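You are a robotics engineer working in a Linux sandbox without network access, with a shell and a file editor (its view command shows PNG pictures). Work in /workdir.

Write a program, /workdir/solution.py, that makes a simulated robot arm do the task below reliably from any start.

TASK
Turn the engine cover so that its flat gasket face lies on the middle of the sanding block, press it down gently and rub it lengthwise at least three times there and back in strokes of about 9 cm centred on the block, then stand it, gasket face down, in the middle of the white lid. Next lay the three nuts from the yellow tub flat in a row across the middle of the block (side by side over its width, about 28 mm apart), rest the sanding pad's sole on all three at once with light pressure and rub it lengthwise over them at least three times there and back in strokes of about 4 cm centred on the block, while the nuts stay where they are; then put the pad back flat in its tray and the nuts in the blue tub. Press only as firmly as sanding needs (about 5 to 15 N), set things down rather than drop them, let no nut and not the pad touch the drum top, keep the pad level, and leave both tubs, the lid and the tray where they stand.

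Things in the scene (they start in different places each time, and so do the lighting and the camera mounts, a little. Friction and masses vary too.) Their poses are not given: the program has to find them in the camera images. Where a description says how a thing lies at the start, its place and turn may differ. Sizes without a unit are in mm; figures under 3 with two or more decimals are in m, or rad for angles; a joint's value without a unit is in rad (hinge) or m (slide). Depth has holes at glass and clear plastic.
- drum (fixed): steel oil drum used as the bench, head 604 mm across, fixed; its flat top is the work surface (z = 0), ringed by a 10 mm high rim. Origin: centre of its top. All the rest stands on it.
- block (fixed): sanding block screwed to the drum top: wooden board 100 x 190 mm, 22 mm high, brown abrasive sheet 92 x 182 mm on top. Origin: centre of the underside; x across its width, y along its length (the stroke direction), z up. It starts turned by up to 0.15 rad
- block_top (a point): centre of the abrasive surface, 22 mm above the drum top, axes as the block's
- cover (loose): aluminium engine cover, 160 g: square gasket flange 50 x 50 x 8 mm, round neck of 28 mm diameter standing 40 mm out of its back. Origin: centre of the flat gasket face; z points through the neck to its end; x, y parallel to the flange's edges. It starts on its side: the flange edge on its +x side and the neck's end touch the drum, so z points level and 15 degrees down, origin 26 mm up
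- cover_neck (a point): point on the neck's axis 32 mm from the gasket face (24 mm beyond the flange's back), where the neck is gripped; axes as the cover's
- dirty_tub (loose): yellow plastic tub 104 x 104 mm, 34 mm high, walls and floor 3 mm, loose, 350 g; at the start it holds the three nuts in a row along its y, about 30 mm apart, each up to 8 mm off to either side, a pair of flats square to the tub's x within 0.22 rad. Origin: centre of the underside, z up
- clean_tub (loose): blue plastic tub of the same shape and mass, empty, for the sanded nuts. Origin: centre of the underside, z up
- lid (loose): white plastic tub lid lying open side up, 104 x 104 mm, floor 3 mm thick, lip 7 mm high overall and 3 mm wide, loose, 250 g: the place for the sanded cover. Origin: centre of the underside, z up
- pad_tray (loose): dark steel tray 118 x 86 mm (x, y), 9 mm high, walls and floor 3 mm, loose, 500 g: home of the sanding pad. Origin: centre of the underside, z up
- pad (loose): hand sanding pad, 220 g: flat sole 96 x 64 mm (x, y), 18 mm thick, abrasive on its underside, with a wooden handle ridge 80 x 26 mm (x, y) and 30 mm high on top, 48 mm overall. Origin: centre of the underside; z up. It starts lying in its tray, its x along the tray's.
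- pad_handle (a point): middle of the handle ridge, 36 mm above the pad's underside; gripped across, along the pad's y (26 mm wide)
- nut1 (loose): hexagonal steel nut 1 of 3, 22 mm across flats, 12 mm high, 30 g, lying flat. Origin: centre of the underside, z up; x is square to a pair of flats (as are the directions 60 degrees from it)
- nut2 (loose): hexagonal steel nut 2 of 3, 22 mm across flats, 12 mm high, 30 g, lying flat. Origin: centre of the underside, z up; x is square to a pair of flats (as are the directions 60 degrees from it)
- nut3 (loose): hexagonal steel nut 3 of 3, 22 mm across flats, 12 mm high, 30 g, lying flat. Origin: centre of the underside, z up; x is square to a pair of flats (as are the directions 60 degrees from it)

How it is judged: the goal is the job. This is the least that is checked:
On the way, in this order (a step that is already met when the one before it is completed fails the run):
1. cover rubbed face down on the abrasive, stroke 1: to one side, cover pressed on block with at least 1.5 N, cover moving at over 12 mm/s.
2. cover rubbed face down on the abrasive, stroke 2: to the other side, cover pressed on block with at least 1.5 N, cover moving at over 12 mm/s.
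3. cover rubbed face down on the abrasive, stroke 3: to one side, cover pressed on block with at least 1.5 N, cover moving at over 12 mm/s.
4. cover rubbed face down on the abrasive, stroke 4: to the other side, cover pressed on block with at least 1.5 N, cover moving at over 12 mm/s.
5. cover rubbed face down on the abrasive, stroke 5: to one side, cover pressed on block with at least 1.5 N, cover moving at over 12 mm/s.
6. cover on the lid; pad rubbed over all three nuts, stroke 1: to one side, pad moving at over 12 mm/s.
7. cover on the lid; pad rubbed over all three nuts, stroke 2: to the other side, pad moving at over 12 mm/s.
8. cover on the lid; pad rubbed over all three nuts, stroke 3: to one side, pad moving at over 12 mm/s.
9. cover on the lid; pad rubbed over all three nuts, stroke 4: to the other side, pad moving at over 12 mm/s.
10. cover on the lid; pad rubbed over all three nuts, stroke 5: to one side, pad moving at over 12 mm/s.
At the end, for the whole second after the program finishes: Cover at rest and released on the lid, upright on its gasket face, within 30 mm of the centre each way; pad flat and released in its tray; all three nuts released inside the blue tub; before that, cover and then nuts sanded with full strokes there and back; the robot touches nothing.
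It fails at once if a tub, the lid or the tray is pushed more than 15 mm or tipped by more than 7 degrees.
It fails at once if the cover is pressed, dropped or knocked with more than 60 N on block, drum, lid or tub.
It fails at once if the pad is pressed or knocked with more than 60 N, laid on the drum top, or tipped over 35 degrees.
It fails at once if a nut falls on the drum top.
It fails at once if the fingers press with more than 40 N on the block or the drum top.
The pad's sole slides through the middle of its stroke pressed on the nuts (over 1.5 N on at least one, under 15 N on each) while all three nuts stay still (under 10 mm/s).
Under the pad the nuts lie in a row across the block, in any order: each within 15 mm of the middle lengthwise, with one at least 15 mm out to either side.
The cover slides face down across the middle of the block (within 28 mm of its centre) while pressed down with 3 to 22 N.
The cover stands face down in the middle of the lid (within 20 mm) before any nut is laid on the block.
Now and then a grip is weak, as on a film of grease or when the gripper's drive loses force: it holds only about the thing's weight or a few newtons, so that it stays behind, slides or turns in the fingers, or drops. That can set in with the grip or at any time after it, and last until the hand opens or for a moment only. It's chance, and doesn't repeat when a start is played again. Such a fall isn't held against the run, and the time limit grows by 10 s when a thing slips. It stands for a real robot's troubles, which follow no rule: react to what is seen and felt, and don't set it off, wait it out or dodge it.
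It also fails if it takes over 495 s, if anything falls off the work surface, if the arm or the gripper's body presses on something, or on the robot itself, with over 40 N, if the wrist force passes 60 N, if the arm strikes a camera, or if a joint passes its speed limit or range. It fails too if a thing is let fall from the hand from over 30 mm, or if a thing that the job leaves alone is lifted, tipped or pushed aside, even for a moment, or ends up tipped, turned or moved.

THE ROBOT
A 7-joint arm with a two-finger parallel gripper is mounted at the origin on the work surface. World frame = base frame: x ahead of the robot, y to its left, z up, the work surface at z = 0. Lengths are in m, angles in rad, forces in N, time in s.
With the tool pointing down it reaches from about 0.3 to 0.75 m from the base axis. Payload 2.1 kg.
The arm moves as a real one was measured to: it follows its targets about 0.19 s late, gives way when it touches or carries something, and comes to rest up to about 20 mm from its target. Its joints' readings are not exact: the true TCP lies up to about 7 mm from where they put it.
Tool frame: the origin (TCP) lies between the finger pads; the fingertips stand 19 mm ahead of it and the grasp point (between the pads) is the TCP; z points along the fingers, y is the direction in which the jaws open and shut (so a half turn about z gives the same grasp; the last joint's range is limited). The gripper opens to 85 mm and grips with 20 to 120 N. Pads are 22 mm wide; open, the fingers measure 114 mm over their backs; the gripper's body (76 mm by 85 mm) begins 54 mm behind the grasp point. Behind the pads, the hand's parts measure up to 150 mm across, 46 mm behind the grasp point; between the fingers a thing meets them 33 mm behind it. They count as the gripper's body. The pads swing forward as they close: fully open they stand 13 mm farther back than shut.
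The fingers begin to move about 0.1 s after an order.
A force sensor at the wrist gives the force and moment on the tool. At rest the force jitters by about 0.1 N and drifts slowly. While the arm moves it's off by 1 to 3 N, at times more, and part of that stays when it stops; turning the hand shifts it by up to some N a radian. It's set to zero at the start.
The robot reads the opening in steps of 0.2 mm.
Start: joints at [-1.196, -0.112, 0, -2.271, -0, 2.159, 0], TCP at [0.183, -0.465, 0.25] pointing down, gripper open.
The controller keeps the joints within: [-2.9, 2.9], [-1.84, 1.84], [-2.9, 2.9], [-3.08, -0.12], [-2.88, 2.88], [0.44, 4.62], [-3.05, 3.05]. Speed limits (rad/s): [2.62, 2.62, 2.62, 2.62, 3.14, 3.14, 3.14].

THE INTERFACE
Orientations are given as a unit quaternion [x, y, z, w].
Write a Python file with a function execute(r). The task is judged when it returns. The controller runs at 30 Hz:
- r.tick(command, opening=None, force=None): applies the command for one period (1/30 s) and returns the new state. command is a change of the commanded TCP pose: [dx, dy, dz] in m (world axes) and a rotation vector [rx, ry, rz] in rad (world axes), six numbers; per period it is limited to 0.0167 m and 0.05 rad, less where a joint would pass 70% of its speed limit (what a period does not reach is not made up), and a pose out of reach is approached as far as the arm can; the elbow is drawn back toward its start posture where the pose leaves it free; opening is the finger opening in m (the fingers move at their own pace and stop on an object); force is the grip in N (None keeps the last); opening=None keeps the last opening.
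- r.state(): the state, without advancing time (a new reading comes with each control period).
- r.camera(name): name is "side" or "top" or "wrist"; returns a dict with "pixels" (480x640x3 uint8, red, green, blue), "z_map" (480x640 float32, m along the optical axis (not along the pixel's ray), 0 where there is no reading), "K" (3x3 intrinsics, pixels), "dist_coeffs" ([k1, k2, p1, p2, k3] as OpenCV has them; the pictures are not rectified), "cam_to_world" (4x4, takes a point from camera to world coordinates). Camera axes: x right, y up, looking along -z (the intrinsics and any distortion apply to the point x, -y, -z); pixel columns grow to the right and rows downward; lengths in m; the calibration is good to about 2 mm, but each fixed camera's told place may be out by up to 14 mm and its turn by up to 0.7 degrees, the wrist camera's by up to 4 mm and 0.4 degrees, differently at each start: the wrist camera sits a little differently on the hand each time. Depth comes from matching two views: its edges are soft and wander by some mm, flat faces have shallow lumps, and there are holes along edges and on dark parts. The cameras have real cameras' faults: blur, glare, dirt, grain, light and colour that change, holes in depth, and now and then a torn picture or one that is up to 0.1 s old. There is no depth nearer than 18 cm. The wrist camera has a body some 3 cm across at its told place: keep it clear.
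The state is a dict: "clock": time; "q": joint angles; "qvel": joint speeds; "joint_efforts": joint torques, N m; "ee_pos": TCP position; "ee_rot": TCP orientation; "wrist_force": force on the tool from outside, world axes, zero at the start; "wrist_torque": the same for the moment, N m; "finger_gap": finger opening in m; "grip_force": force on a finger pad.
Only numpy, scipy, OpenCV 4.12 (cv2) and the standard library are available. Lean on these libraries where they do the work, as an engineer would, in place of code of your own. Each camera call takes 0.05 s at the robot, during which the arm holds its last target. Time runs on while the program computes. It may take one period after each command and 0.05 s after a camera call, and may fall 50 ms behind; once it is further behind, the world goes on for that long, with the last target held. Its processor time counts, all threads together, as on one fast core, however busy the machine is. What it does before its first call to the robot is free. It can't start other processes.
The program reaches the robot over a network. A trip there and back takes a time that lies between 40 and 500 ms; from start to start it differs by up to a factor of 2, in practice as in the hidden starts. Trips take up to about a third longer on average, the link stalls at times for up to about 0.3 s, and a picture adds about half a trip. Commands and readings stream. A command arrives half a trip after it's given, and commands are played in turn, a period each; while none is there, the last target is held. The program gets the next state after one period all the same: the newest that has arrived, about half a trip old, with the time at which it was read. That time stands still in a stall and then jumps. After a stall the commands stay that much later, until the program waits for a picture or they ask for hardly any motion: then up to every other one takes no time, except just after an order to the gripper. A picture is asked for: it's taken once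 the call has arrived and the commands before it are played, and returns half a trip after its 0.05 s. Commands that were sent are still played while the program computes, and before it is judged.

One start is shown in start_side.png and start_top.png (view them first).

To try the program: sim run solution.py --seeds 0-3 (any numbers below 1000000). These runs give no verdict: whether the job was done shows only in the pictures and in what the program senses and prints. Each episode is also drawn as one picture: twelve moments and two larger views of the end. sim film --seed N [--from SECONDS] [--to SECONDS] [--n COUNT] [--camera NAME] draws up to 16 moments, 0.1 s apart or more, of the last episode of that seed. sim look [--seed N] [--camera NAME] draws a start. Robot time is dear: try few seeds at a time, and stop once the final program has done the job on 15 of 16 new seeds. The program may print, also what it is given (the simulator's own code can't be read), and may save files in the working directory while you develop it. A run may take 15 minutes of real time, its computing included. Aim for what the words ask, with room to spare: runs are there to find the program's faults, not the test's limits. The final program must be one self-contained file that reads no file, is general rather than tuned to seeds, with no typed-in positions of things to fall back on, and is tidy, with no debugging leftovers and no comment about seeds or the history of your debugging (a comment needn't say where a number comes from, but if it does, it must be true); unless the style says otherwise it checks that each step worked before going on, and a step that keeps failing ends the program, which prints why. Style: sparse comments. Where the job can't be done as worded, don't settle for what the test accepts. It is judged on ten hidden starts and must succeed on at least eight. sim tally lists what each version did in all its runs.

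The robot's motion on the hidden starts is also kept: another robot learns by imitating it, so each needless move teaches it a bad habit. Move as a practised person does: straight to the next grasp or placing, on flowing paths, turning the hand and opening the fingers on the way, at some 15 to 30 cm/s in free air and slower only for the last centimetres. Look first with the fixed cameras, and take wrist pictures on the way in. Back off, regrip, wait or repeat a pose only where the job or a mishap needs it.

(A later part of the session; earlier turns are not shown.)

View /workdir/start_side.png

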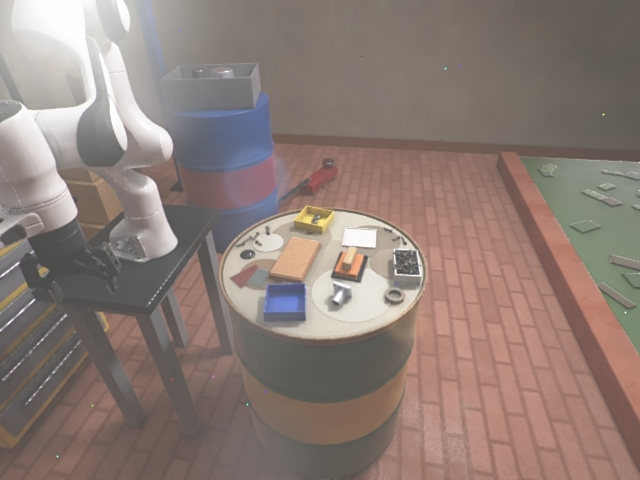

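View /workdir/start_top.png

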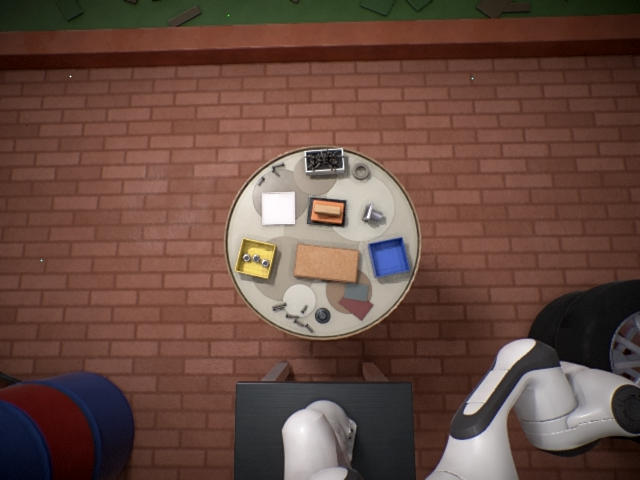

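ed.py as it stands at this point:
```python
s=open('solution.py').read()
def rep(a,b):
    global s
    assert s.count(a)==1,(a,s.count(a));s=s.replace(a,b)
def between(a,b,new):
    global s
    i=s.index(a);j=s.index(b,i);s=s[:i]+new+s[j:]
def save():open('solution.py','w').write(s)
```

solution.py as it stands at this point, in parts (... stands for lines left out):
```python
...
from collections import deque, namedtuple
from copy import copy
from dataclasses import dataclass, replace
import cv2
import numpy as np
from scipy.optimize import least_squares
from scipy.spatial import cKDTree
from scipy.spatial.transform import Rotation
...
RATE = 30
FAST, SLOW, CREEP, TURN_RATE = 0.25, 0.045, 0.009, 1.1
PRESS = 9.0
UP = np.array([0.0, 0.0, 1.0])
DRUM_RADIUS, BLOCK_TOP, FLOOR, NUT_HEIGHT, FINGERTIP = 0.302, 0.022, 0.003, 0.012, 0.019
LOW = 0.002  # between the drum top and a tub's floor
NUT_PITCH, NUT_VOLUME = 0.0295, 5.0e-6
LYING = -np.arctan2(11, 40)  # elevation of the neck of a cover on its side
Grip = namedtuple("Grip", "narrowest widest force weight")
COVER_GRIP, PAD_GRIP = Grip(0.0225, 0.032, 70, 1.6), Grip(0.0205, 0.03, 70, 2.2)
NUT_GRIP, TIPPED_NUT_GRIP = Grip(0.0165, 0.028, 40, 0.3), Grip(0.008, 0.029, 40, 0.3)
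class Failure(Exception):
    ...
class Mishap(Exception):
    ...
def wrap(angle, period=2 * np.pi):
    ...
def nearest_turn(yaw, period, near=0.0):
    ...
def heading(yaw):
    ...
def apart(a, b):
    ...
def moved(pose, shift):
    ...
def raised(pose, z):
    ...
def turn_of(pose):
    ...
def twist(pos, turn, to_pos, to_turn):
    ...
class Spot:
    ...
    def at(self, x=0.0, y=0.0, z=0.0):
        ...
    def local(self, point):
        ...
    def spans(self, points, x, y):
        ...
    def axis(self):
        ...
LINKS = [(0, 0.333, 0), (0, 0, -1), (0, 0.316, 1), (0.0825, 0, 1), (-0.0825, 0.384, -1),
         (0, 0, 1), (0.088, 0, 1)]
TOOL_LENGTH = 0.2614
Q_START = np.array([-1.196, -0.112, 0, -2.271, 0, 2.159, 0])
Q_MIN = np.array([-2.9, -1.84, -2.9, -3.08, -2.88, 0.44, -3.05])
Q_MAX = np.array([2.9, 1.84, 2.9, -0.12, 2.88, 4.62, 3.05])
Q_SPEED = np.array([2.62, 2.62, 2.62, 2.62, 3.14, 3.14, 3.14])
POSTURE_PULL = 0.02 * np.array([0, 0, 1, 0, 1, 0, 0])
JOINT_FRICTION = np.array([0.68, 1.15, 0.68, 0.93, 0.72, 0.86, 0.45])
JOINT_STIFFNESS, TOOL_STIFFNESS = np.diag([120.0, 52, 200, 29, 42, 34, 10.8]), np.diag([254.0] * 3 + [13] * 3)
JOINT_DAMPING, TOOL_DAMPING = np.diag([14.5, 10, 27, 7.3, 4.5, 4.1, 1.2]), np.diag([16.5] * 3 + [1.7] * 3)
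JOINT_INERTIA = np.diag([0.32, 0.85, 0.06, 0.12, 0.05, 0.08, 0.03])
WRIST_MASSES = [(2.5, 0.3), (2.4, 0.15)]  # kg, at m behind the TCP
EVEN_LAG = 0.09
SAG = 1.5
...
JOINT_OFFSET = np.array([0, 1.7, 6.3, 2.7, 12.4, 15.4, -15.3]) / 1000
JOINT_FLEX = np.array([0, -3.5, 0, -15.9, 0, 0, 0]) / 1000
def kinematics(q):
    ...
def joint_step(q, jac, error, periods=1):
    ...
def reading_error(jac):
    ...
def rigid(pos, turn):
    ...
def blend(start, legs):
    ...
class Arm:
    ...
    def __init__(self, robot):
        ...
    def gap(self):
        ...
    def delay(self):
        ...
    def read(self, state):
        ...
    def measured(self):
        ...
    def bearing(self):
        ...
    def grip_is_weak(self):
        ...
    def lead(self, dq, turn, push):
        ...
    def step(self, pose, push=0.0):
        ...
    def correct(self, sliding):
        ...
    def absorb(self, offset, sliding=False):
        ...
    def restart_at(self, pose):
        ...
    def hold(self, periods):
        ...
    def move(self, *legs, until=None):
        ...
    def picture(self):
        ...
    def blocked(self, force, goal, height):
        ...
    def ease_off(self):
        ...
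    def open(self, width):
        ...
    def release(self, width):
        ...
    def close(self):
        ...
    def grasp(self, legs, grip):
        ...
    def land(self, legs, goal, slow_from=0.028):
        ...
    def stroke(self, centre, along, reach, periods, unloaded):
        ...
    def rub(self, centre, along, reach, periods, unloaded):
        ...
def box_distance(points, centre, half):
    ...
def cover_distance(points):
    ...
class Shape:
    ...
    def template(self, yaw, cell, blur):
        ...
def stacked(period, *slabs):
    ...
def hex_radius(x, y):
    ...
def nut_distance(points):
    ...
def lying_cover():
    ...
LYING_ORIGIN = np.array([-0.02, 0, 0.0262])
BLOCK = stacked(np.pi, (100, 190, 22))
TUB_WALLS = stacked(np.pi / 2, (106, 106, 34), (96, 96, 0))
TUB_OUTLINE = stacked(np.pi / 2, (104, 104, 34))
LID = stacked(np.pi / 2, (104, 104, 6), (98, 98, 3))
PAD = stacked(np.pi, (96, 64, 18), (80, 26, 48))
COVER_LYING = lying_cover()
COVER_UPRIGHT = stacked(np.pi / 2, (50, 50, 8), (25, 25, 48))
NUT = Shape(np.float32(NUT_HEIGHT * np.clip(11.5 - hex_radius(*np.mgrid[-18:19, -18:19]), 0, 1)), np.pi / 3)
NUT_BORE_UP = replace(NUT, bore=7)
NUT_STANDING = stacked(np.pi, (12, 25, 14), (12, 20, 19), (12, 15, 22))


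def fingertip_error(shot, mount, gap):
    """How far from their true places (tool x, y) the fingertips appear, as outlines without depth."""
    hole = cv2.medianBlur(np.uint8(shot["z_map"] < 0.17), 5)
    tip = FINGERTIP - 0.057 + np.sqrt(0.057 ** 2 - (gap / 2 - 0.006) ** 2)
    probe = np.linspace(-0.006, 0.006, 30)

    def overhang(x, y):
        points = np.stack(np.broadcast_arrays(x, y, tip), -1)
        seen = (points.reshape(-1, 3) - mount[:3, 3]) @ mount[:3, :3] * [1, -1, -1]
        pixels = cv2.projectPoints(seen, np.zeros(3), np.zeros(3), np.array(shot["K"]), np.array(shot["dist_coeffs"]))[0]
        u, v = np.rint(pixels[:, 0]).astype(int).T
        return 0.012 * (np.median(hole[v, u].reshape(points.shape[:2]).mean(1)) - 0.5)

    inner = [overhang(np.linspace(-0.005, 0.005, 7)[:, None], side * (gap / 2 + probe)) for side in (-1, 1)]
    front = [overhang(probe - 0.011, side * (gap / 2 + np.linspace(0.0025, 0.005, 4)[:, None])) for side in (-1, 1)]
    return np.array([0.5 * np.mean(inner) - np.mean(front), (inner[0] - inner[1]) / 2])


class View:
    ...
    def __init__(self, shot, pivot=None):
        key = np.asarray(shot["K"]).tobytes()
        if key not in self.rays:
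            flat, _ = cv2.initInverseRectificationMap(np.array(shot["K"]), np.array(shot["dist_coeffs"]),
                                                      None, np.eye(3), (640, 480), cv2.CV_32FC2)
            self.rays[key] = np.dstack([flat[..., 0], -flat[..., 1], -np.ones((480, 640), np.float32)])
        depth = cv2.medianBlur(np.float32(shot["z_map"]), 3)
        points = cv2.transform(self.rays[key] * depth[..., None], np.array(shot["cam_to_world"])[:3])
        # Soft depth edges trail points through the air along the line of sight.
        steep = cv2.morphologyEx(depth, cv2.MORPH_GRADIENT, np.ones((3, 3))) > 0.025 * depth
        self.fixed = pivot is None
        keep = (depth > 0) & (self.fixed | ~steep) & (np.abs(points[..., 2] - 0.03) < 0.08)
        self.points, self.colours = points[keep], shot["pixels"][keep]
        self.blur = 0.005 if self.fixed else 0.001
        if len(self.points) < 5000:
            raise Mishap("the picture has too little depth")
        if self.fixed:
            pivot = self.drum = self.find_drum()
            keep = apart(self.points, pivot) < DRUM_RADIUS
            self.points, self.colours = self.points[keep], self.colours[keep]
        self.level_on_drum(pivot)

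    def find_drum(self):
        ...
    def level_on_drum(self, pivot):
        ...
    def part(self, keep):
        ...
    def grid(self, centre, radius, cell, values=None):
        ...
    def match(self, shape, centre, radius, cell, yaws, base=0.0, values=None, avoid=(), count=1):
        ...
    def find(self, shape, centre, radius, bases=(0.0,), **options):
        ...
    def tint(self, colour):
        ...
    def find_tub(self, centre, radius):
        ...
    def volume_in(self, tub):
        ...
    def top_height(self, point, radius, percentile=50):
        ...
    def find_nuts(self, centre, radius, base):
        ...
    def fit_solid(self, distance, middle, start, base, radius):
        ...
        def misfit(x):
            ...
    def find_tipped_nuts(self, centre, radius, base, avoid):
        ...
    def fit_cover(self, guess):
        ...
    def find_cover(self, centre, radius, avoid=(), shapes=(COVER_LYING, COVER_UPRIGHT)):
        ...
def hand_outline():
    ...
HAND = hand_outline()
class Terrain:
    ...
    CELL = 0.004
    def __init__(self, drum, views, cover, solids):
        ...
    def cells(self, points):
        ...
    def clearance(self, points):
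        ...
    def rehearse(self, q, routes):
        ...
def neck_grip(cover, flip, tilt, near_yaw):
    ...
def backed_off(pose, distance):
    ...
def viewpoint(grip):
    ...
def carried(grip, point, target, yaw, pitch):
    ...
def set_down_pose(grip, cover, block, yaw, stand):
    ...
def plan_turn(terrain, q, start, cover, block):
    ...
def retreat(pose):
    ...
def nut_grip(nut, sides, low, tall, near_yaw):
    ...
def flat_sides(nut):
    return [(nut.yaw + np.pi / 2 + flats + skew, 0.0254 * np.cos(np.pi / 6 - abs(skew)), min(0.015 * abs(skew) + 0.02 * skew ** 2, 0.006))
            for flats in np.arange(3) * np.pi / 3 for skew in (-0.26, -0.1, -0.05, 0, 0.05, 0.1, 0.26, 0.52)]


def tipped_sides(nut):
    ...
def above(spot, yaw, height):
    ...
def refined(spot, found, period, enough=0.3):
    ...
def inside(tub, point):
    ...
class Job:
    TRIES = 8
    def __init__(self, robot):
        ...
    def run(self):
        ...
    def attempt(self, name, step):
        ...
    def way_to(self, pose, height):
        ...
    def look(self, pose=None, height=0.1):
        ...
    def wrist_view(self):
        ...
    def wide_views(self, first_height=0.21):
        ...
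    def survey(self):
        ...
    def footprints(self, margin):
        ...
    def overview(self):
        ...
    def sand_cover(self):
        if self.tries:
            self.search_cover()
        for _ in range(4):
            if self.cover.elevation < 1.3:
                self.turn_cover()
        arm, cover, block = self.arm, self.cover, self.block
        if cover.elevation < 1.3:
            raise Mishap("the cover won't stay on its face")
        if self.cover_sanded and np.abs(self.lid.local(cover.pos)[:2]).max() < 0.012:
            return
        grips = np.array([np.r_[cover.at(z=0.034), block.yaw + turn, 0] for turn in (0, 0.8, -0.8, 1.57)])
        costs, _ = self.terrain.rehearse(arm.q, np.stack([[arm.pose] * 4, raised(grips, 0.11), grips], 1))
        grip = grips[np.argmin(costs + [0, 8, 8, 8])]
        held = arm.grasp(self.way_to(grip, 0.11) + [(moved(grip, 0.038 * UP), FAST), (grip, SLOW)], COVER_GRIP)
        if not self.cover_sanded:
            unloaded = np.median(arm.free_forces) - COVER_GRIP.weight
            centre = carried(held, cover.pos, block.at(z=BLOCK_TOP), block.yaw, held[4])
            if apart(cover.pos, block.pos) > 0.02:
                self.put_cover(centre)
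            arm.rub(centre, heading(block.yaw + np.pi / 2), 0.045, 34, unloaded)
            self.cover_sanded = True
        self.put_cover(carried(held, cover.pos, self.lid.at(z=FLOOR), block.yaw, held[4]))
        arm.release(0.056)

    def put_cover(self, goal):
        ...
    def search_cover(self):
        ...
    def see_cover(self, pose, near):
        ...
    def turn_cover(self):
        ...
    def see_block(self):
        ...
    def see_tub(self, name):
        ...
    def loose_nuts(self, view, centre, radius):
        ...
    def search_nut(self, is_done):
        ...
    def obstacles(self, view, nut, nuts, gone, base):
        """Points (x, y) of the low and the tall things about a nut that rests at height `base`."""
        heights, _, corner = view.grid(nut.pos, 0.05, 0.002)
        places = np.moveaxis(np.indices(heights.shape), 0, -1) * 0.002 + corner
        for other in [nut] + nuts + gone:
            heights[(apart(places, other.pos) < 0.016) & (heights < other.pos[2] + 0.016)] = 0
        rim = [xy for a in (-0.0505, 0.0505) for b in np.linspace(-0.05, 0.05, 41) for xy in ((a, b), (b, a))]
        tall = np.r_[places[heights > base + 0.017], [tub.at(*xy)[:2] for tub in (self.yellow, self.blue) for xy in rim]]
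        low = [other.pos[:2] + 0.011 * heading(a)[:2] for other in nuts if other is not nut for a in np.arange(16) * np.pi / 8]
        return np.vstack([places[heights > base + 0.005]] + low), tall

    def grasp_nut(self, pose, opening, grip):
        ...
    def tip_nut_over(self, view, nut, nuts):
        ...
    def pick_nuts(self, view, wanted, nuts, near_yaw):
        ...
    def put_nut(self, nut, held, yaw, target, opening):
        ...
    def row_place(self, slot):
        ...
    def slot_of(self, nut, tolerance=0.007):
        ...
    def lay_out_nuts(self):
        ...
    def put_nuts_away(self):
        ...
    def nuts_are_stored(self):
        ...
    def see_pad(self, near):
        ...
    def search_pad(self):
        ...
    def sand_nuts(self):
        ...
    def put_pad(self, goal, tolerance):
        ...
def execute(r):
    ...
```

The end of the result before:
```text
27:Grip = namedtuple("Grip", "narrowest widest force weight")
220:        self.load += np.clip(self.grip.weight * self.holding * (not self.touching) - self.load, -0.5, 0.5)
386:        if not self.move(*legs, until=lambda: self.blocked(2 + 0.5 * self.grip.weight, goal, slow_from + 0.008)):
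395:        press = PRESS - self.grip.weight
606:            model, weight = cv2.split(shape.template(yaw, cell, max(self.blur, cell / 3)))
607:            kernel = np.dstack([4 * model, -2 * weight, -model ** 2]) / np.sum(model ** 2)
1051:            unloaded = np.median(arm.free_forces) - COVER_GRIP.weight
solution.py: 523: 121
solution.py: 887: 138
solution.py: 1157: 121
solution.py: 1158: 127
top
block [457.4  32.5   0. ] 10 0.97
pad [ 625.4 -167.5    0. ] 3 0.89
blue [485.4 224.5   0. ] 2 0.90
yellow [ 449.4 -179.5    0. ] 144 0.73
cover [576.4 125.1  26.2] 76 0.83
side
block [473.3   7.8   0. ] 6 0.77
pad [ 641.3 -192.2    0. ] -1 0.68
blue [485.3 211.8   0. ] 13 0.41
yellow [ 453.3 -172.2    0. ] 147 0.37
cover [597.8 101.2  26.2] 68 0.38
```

```bash
cd /workdir && cat > e.py <<'EOF'
import ed
from ed import rep,between
rep('''        pixels = cv2.projectPoints(seen, np.zeros(3), np.zeros(3), np.array(shot["K"]), np.array(shot["dist_coeffs"]))[0]
''','''        pixels = cv2.projectPoints(seen, np.zeros(3), np.zeros(3), *lens(shot))[0]
''')
rep('''def fingertip_error''','''def lens(shot):
    return np.array(shot["K"]), np.array(shot["dist_coeffs"])


def fingertip_error''')
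rep('''cv2.initInverseRectificationMap(np.array(shot["K"]), np.array(shot["dist_coeffs"]),
                                                      None, np.eye(3), (640, 480), cv2.CV_32FC2)''','''cv2.initInverseRectificationMap(*lens(shot), None, np.eye(3), (640, 480), cv2.CV_32FC2)''')
rep("0.0254 * np.cos(np.pi / 6 - abs(skew)), min(","0.0254 * np.cos(np.pi / 6 - abs(skew)),\n             min(")
between("        rim = [xy for a","        return np.vstack([places",'''        rim = [xy for a in (-0.0505, 0.0505) for b in np.linspace(-0.05, 0.05, 41) for xy in ((a, b), (b, a))]
        rims = [tub.at(*xy)[:2] for tub in (self.yellow, self.blue) for xy in rim]
        tall = np.r_[places[heights > base + 0.017], rims]
        low = [other.pos[:2] + 0.011 * heading(angle)[:2]
               for other in nuts if other is not nut for angle in np.arange(16) * np.pi / 8]
''')
rep('''        held = arm.grasp(self.way_to(grip, 0.11) + [(moved(grip, 0.038 * UP), FAST), (grip, SLOW)], COVER_GRIP)''','''        held = arm.grasp(self.way_to(grip, 0.11) + [(moved(grip, 0.038 * UP), FAST), (grip, SLOW)], COVER_GRIP)''')
ed.save()
EOF
python3 e.py; awk 'length>120{print FILENAME": "FNR": "length}' solution.py; python3 - <<'EOF'
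import ast,re
s=open('/workdir/solution.py').read();t=ast.parse(s)
names=set()
for n in ast.walk(t):
    if isinstance(n,(ast.FunctionDef,ast.ClassDef)):names.add(n.name)
    if isinstance(n,ast.Name) and isinstance(n.ctx,ast.Store):names.add(n.id)
    if isinstance(n,ast.Attribute) and isinstance(n.ctx,ast.Store):names.add(n.attr)
    if isinstance(n,ast.arg):names.add(n.arg)
print([n for n in names if len(re.findall(r'\b%s\b'%n,s))<2])
EOF
sed -n 915,1120p solution.py
```

```text
['execute']


# ---------------------------------------------------------------- the job

class Job:
    TRIES = 8

    def __init__(self, robot):
        self.robot = robot
        self.arm = Arm(robot)
        self.free_slots = [-1, 0, 1]
        self.cover_sanded = self.nuts_sanded = self.pad_astray = False
        self.home = self.last_block_view = None
        self.mount_shifts = []
        self.mishap_at = self.arm.last_held

    def run(self):
        self.attempt("surveying the drum", self.survey)
        self.attempt("finding the lid", self.overview)
        self.attempt("sanding the cover", self.sand_cover)
        self.attempt("laying out the nuts", self.lay_out_nuts)
        self.attempt("sanding the nuts", self.sand_nuts)
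        self.attempt("putting the nuts away", self.put_nuts_away)

    def attempt(self, name, step):
        for tries in range(self.TRIES):
            try:
                self.tries, self.arm.wary = tries, tries > 0
                return step()
            except Mishap as mishap:
                print(f"{self.arm.state['clock']:.0f} s, {name}: {mishap}")
                reason, self.mishap_at = mishap, self.arm.last_held
        raise Failure(f"{name} keeps failing: {reason}")

    def way_to(self, pose, height):
        """Legs that lead up to `height` and across to above `pose`."""
        start = self.arm.pose
        if apart(start, pose) < 0.025 and abs(start[3] - pose[3]) < 0.3:
            return []
        legs = [(raised(start, height), FAST)] if start[2] < height - 0.003 else []
        return legs + ([(raised(pose, height), FAST)] if pose[2] + 0.028 < height else [])

    def look(self, pose=None, height=0.1):
        if pose is not None:
            self.arm.move(*self.way_to(pose, height), (pose, FAST))
        for retakes in (2, 1, 0):
            try:
                return self.wrist_view()
            except Mishap:
                if not retakes:
                    raise

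    def wrist_view(self):
        """Each picture also tells where the camera really sits: by the fingertips and the drum's height."""
        shot, hand = self.arm.picture()
        shift, mount = np.median(self.mount_shifts or [np.zeros(3)], 0), self.arm.mount.copy()
        mount[:3, 3] += shift
        view = View(dict(shot, cam_to_world=hand @ mount), hand[:3, 3])
        if abs(self.arm.pose[4]) < 0.05 and not self.arm.holding and self.arm.gap > 0.025:
            mount[2, 3] += view.floor
            step = np.r_[-fingertip_error(shot, mount, self.arm.gap), view.floor]
            self.mount_shifts.append(shift + step)
            view.points += np.float32(hand[:3, :2] @ (np.median(self.mount_shifts, 0) - shift)[:2])
        return view

    def wide_views(self, first_height=0.21):
        """A view of where a thing was last held, then views of the whole drum."""
        near = np.r_[self.mishap_at[:2], 0]
        places = [self.drum + 0.14 * heading(a) for a in np.radians([45, 135, 225, 315])]
        places.sort(key=lambda place: apart(place, near))
        for place, height in zip([near + 0.1 * (self.drum - near)] + places, [first_height] + [0.21] * 4):
            yield self.look(np.r_[place[:2] + [0.02, 0], height, 0, 0], 0.12), place

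    def survey(self):
        view = self.top = View(self.robot.camera("side" if self.tries % 3 == 2 else "top"))
        self.drum = view.drum
        self.block = view.find(BLOCK, self.drum, 0.24)
        self.pad = view.find(PAD, self.drum, 0.26, avoid=[(self.block.pos, 0.08)])
        taken = [(self.block.at(y=y), 0.08) for y in (-0.05, 0, 0.05)] + [(self.pad.pos, 0.07)]
        self.blue, self.yellow = (view.find(TUB_OUTLINE, self.drum, 0.26, values=0.034 * view.tint(colour), avoid=taken)
                                  for colour in ("blue", "yellow"))
        self.cover = view.find_cover(self.drum, 0.28, self.footprints(0.01))
        for name in ("block", "pad", "blue", "yellow", "cover"):
            if getattr(self, name).score < 0.45 - 0.04 * self.tries:
                raise Mishap(f"can't see the {name}" + " tub" * (name in ("blue", "yellow")))
        self.block.yaw = wrap(self.block.yaw, np.pi)
        self.mishap_at = self.block.pos

        # The row of nuts shows as a band that is not yellow.
        local = np.abs(self.yellow.local(view.points)[:, :2])
        nuts = local[(local.max(1) < 0.04) & (view.tint("yellow") < 0.5)]
        if len(nuts) and nuts[:, 1].mean() > nuts[:, 0].mean():
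            self.yellow.yaw += np.pi / 2

    def footprints(self, margin):
        return [(self.block.at(y=y), 0.05 + margin) for y in (-0.05, 0, 0.05)] + [
            (self.pad.pos, 0.043 + margin), (self.blue.pos, 0.052 + margin), (self.yellow.pos, 0.052 + margin)]

    def overview(self):
        """One wrist picture on the way to the cover; the lid is too flat and pale for the fixed cameras."""
        self.arm.open(0.056)
        sideways = np.clip(self.cover.pos[1] - self.drum[1], -0.08, 0.03)
        shift = [(0.02, sideways), (0.06, 0.1), (-0.08, 0.0), (0.06, -0.1)][self.tries % 4]
        view = self.look(np.r_[self.drum[:2] + shift, 0.3, 0, 0])
        self.block = refined(self.block, view.find(BLOCK, self.block.pos, 0.04), np.pi)
        self.pad = refined(self.pad, view.find(PAD, self.pad.pos, 0.04, (FLOOR,)), np.pi)
        self.blue = refined(self.blue, view.find_tub(self.blue.pos, 0.04), np.pi / 2)
        self.yellow = refined(self.yellow, view.find_tub(self.yellow.pos, 0.04), np.pi / 2)
        self.lid = view.find(LID, self.drum, 0.26, avoid=self.footprints(0.035))
        if self.lid.score < 0.3:
            raise Mishap("can't see the lid")
        cover = view.find_cover(self.cover.pos, 0.05, self.footprints(0.005), [COVER_LYING])
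        if cover.score < 0.5:
            cover = view.find_cover(self.drum, 0.28, self.footprints(0.005), [COVER_LYING])
        if cover.score < 0.5:
            raise Mishap("can't see the cover")
        solids = [(self.block, 0.1, 0.19, BLOCK_TOP), (self.blue, 0.104, 0.104, 0.034),
                  (self.yellow, 0.104, 0.104, 0.034), (self.lid, 0.104, 0.104, 0.007),
                  (self.pad, 0.118, 0.086, 0.009), (self.pad, 0.096, 0.064, 0.021), (self.pad, 0.08, 0.026, 0.051)]
        self.terrain = Terrain(self.drum, [(self.top, 0.022), (view, 0.006)], cover, solids)
        self.cover = cover

    # ---- cover

    def sand_cover(self):
        if self.tries:
            self.search_cover()
        for _ in range(4):
            if self.cover.elevation < 1.3:
                self.turn_cover()
        arm, cover, block = self.arm, self.cover, self.block
        if cover.elevation < 1.3:
            raise Mishap("the cover won't stay on its face")
        if self.cover_sanded and np.abs(self.lid.local(cover.pos)[:2]).max() < 0.012:
            return
        grips = np.array([np.r_[cover.at(z=0.034), block.yaw + turn, 0] for turn in (0, 0.8, -0.8, 1.57)])
        costs, _ = self.terrain.rehearse(arm.q, np.stack([[arm.pose] * 4, raised(grips, 0.11), grips], 1))
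        grip = grips[np.argmin(costs + [0, 8, 8, 8])]
        held = arm.grasp(self.way_to(grip, 0.11) + [(moved(grip, 0.038 * UP), FAST), (grip, SLOW)], COVER_GRIP)
        if not self.cover_sanded:
            unloaded = np.median(arm.free_forces) - COVER_GRIP.weight
            centre = carried(held, cover.pos, block.at(z=BLOCK_TOP), block.yaw, held[4])
            if apart(cover.pos, block.pos) > 0.02:
                self.put_cover(centre)
            arm.rub(centre, heading(block.yaw + np.pi / 2), 0.045, 34, unloaded)
            self.cover_sanded = True
        self.put_cover(carried(held, cover.pos, self.lid.at(z=FLOOR), block.yaw, held[4]))
        arm.release(0.056)

    def put_cover(self, goal):
        early = self.arm.land(self.way_to(goal, 0.11), goal)
        if not -0.009 < early < 0.005:
            self.arm.release(0.056)
            raise Mishap(f"the cover touched down {early * 1000:.0f} mm off the expected height")

    def search_cover(self):
        self.arm.open(0.056)
        if self.arm.pose[2] < 0.09:
            self.arm.move(*[(pose, FAST) for pose in retreat(self.arm.pose)])
        for view, place in self.wide_views():
            cover = view.find_cover(place, 0.18, [(self.pad.pos, 0.04)])
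            if cover.score > 0.6:
                self.cover = cover
                if cover.elevation > 1.3:
                    self.see_cover(above(cover, self.block.yaw, cover.pos[2] + 0.112), cover.pos)
                return
        raise Mishap("can't find the cover")

    def see_cover(self, pose, near):
        view = self.look(pose, 0.11)
        if apart(near, self.block.pos) < 0.03:
            self.block = refined(self.block, view.find(BLOCK, self.block.pos, 0.02), np.pi)
        self.cover = view.find_cover(near, 0.04)
        if self.cover.score < 0.6:
            raise Mishap("the cover is not where it was put")

    def turn_cover(self):
        arm, block = self.arm, self.block
        flip, tilt, yaw, end_yaw, stand = plan_turn(self.terrain, arm.q, arm.pose, self.cover, block)
        cover = self.look(viewpoint(neck_grip(self.cover, flip, tilt, yaw)), 0).fit_cover(self.cover)
        if cover.score < 0.5 or abs(wrap(cover.yaw - self.cover.yaw)) > 0.4:
            raise Mishap("the cover looks different from close by")
        grip = neck_grip(cover, flip, tilt, yaw)
        held = arm.grasp([(backed_off(grip, 0.035), FAST), (grip, SLOW)], COVER_GRIP)
        goal = set_down_pose(held, cover, block, end_yaw, stand)
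        arm.land([(raised(held, 0.11), FAST), (raised(goal, 0.11), FAST)], moved(goal, 0.003 * stand * UP))
        arm.release(0.056)
        arm.move(*[(pose, FAST) for pose in retreat(arm.pose)],
                 (above(block, block.yaw if stand else end_yaw, 0.135), FAST))
        self.see_cover(None, block.pos)

    # ---- nuts

    def see_block(self):
        view = self.look(above(self.block, self.block.yaw, 0.125))
        self.block = refined(self.block, view.find(BLOCK, self.block.pos, 0.02), np.pi)
        nuts = view.find_nuts(self.block.pos, 0.095, BLOCK_TOP)
        return view, [nut for nut in nuts if self.block.spans(nut.pos, 0.1, 0.19)]

    def see_tub(self, name):
        tub = getattr(self, name)
        view = self.look(above(tub, nearest_turn(tub.yaw, np.pi), 0.11))
        tub = refined(tub, view.find_tub(tub.pos, 0.025), np.pi / 2, 0.2)
        setattr(self, name, tub)
        return view, [nut for nut in view.find_nuts(tub.pos, 0.06, LOW) if inside(tub, nut.pos)]
```

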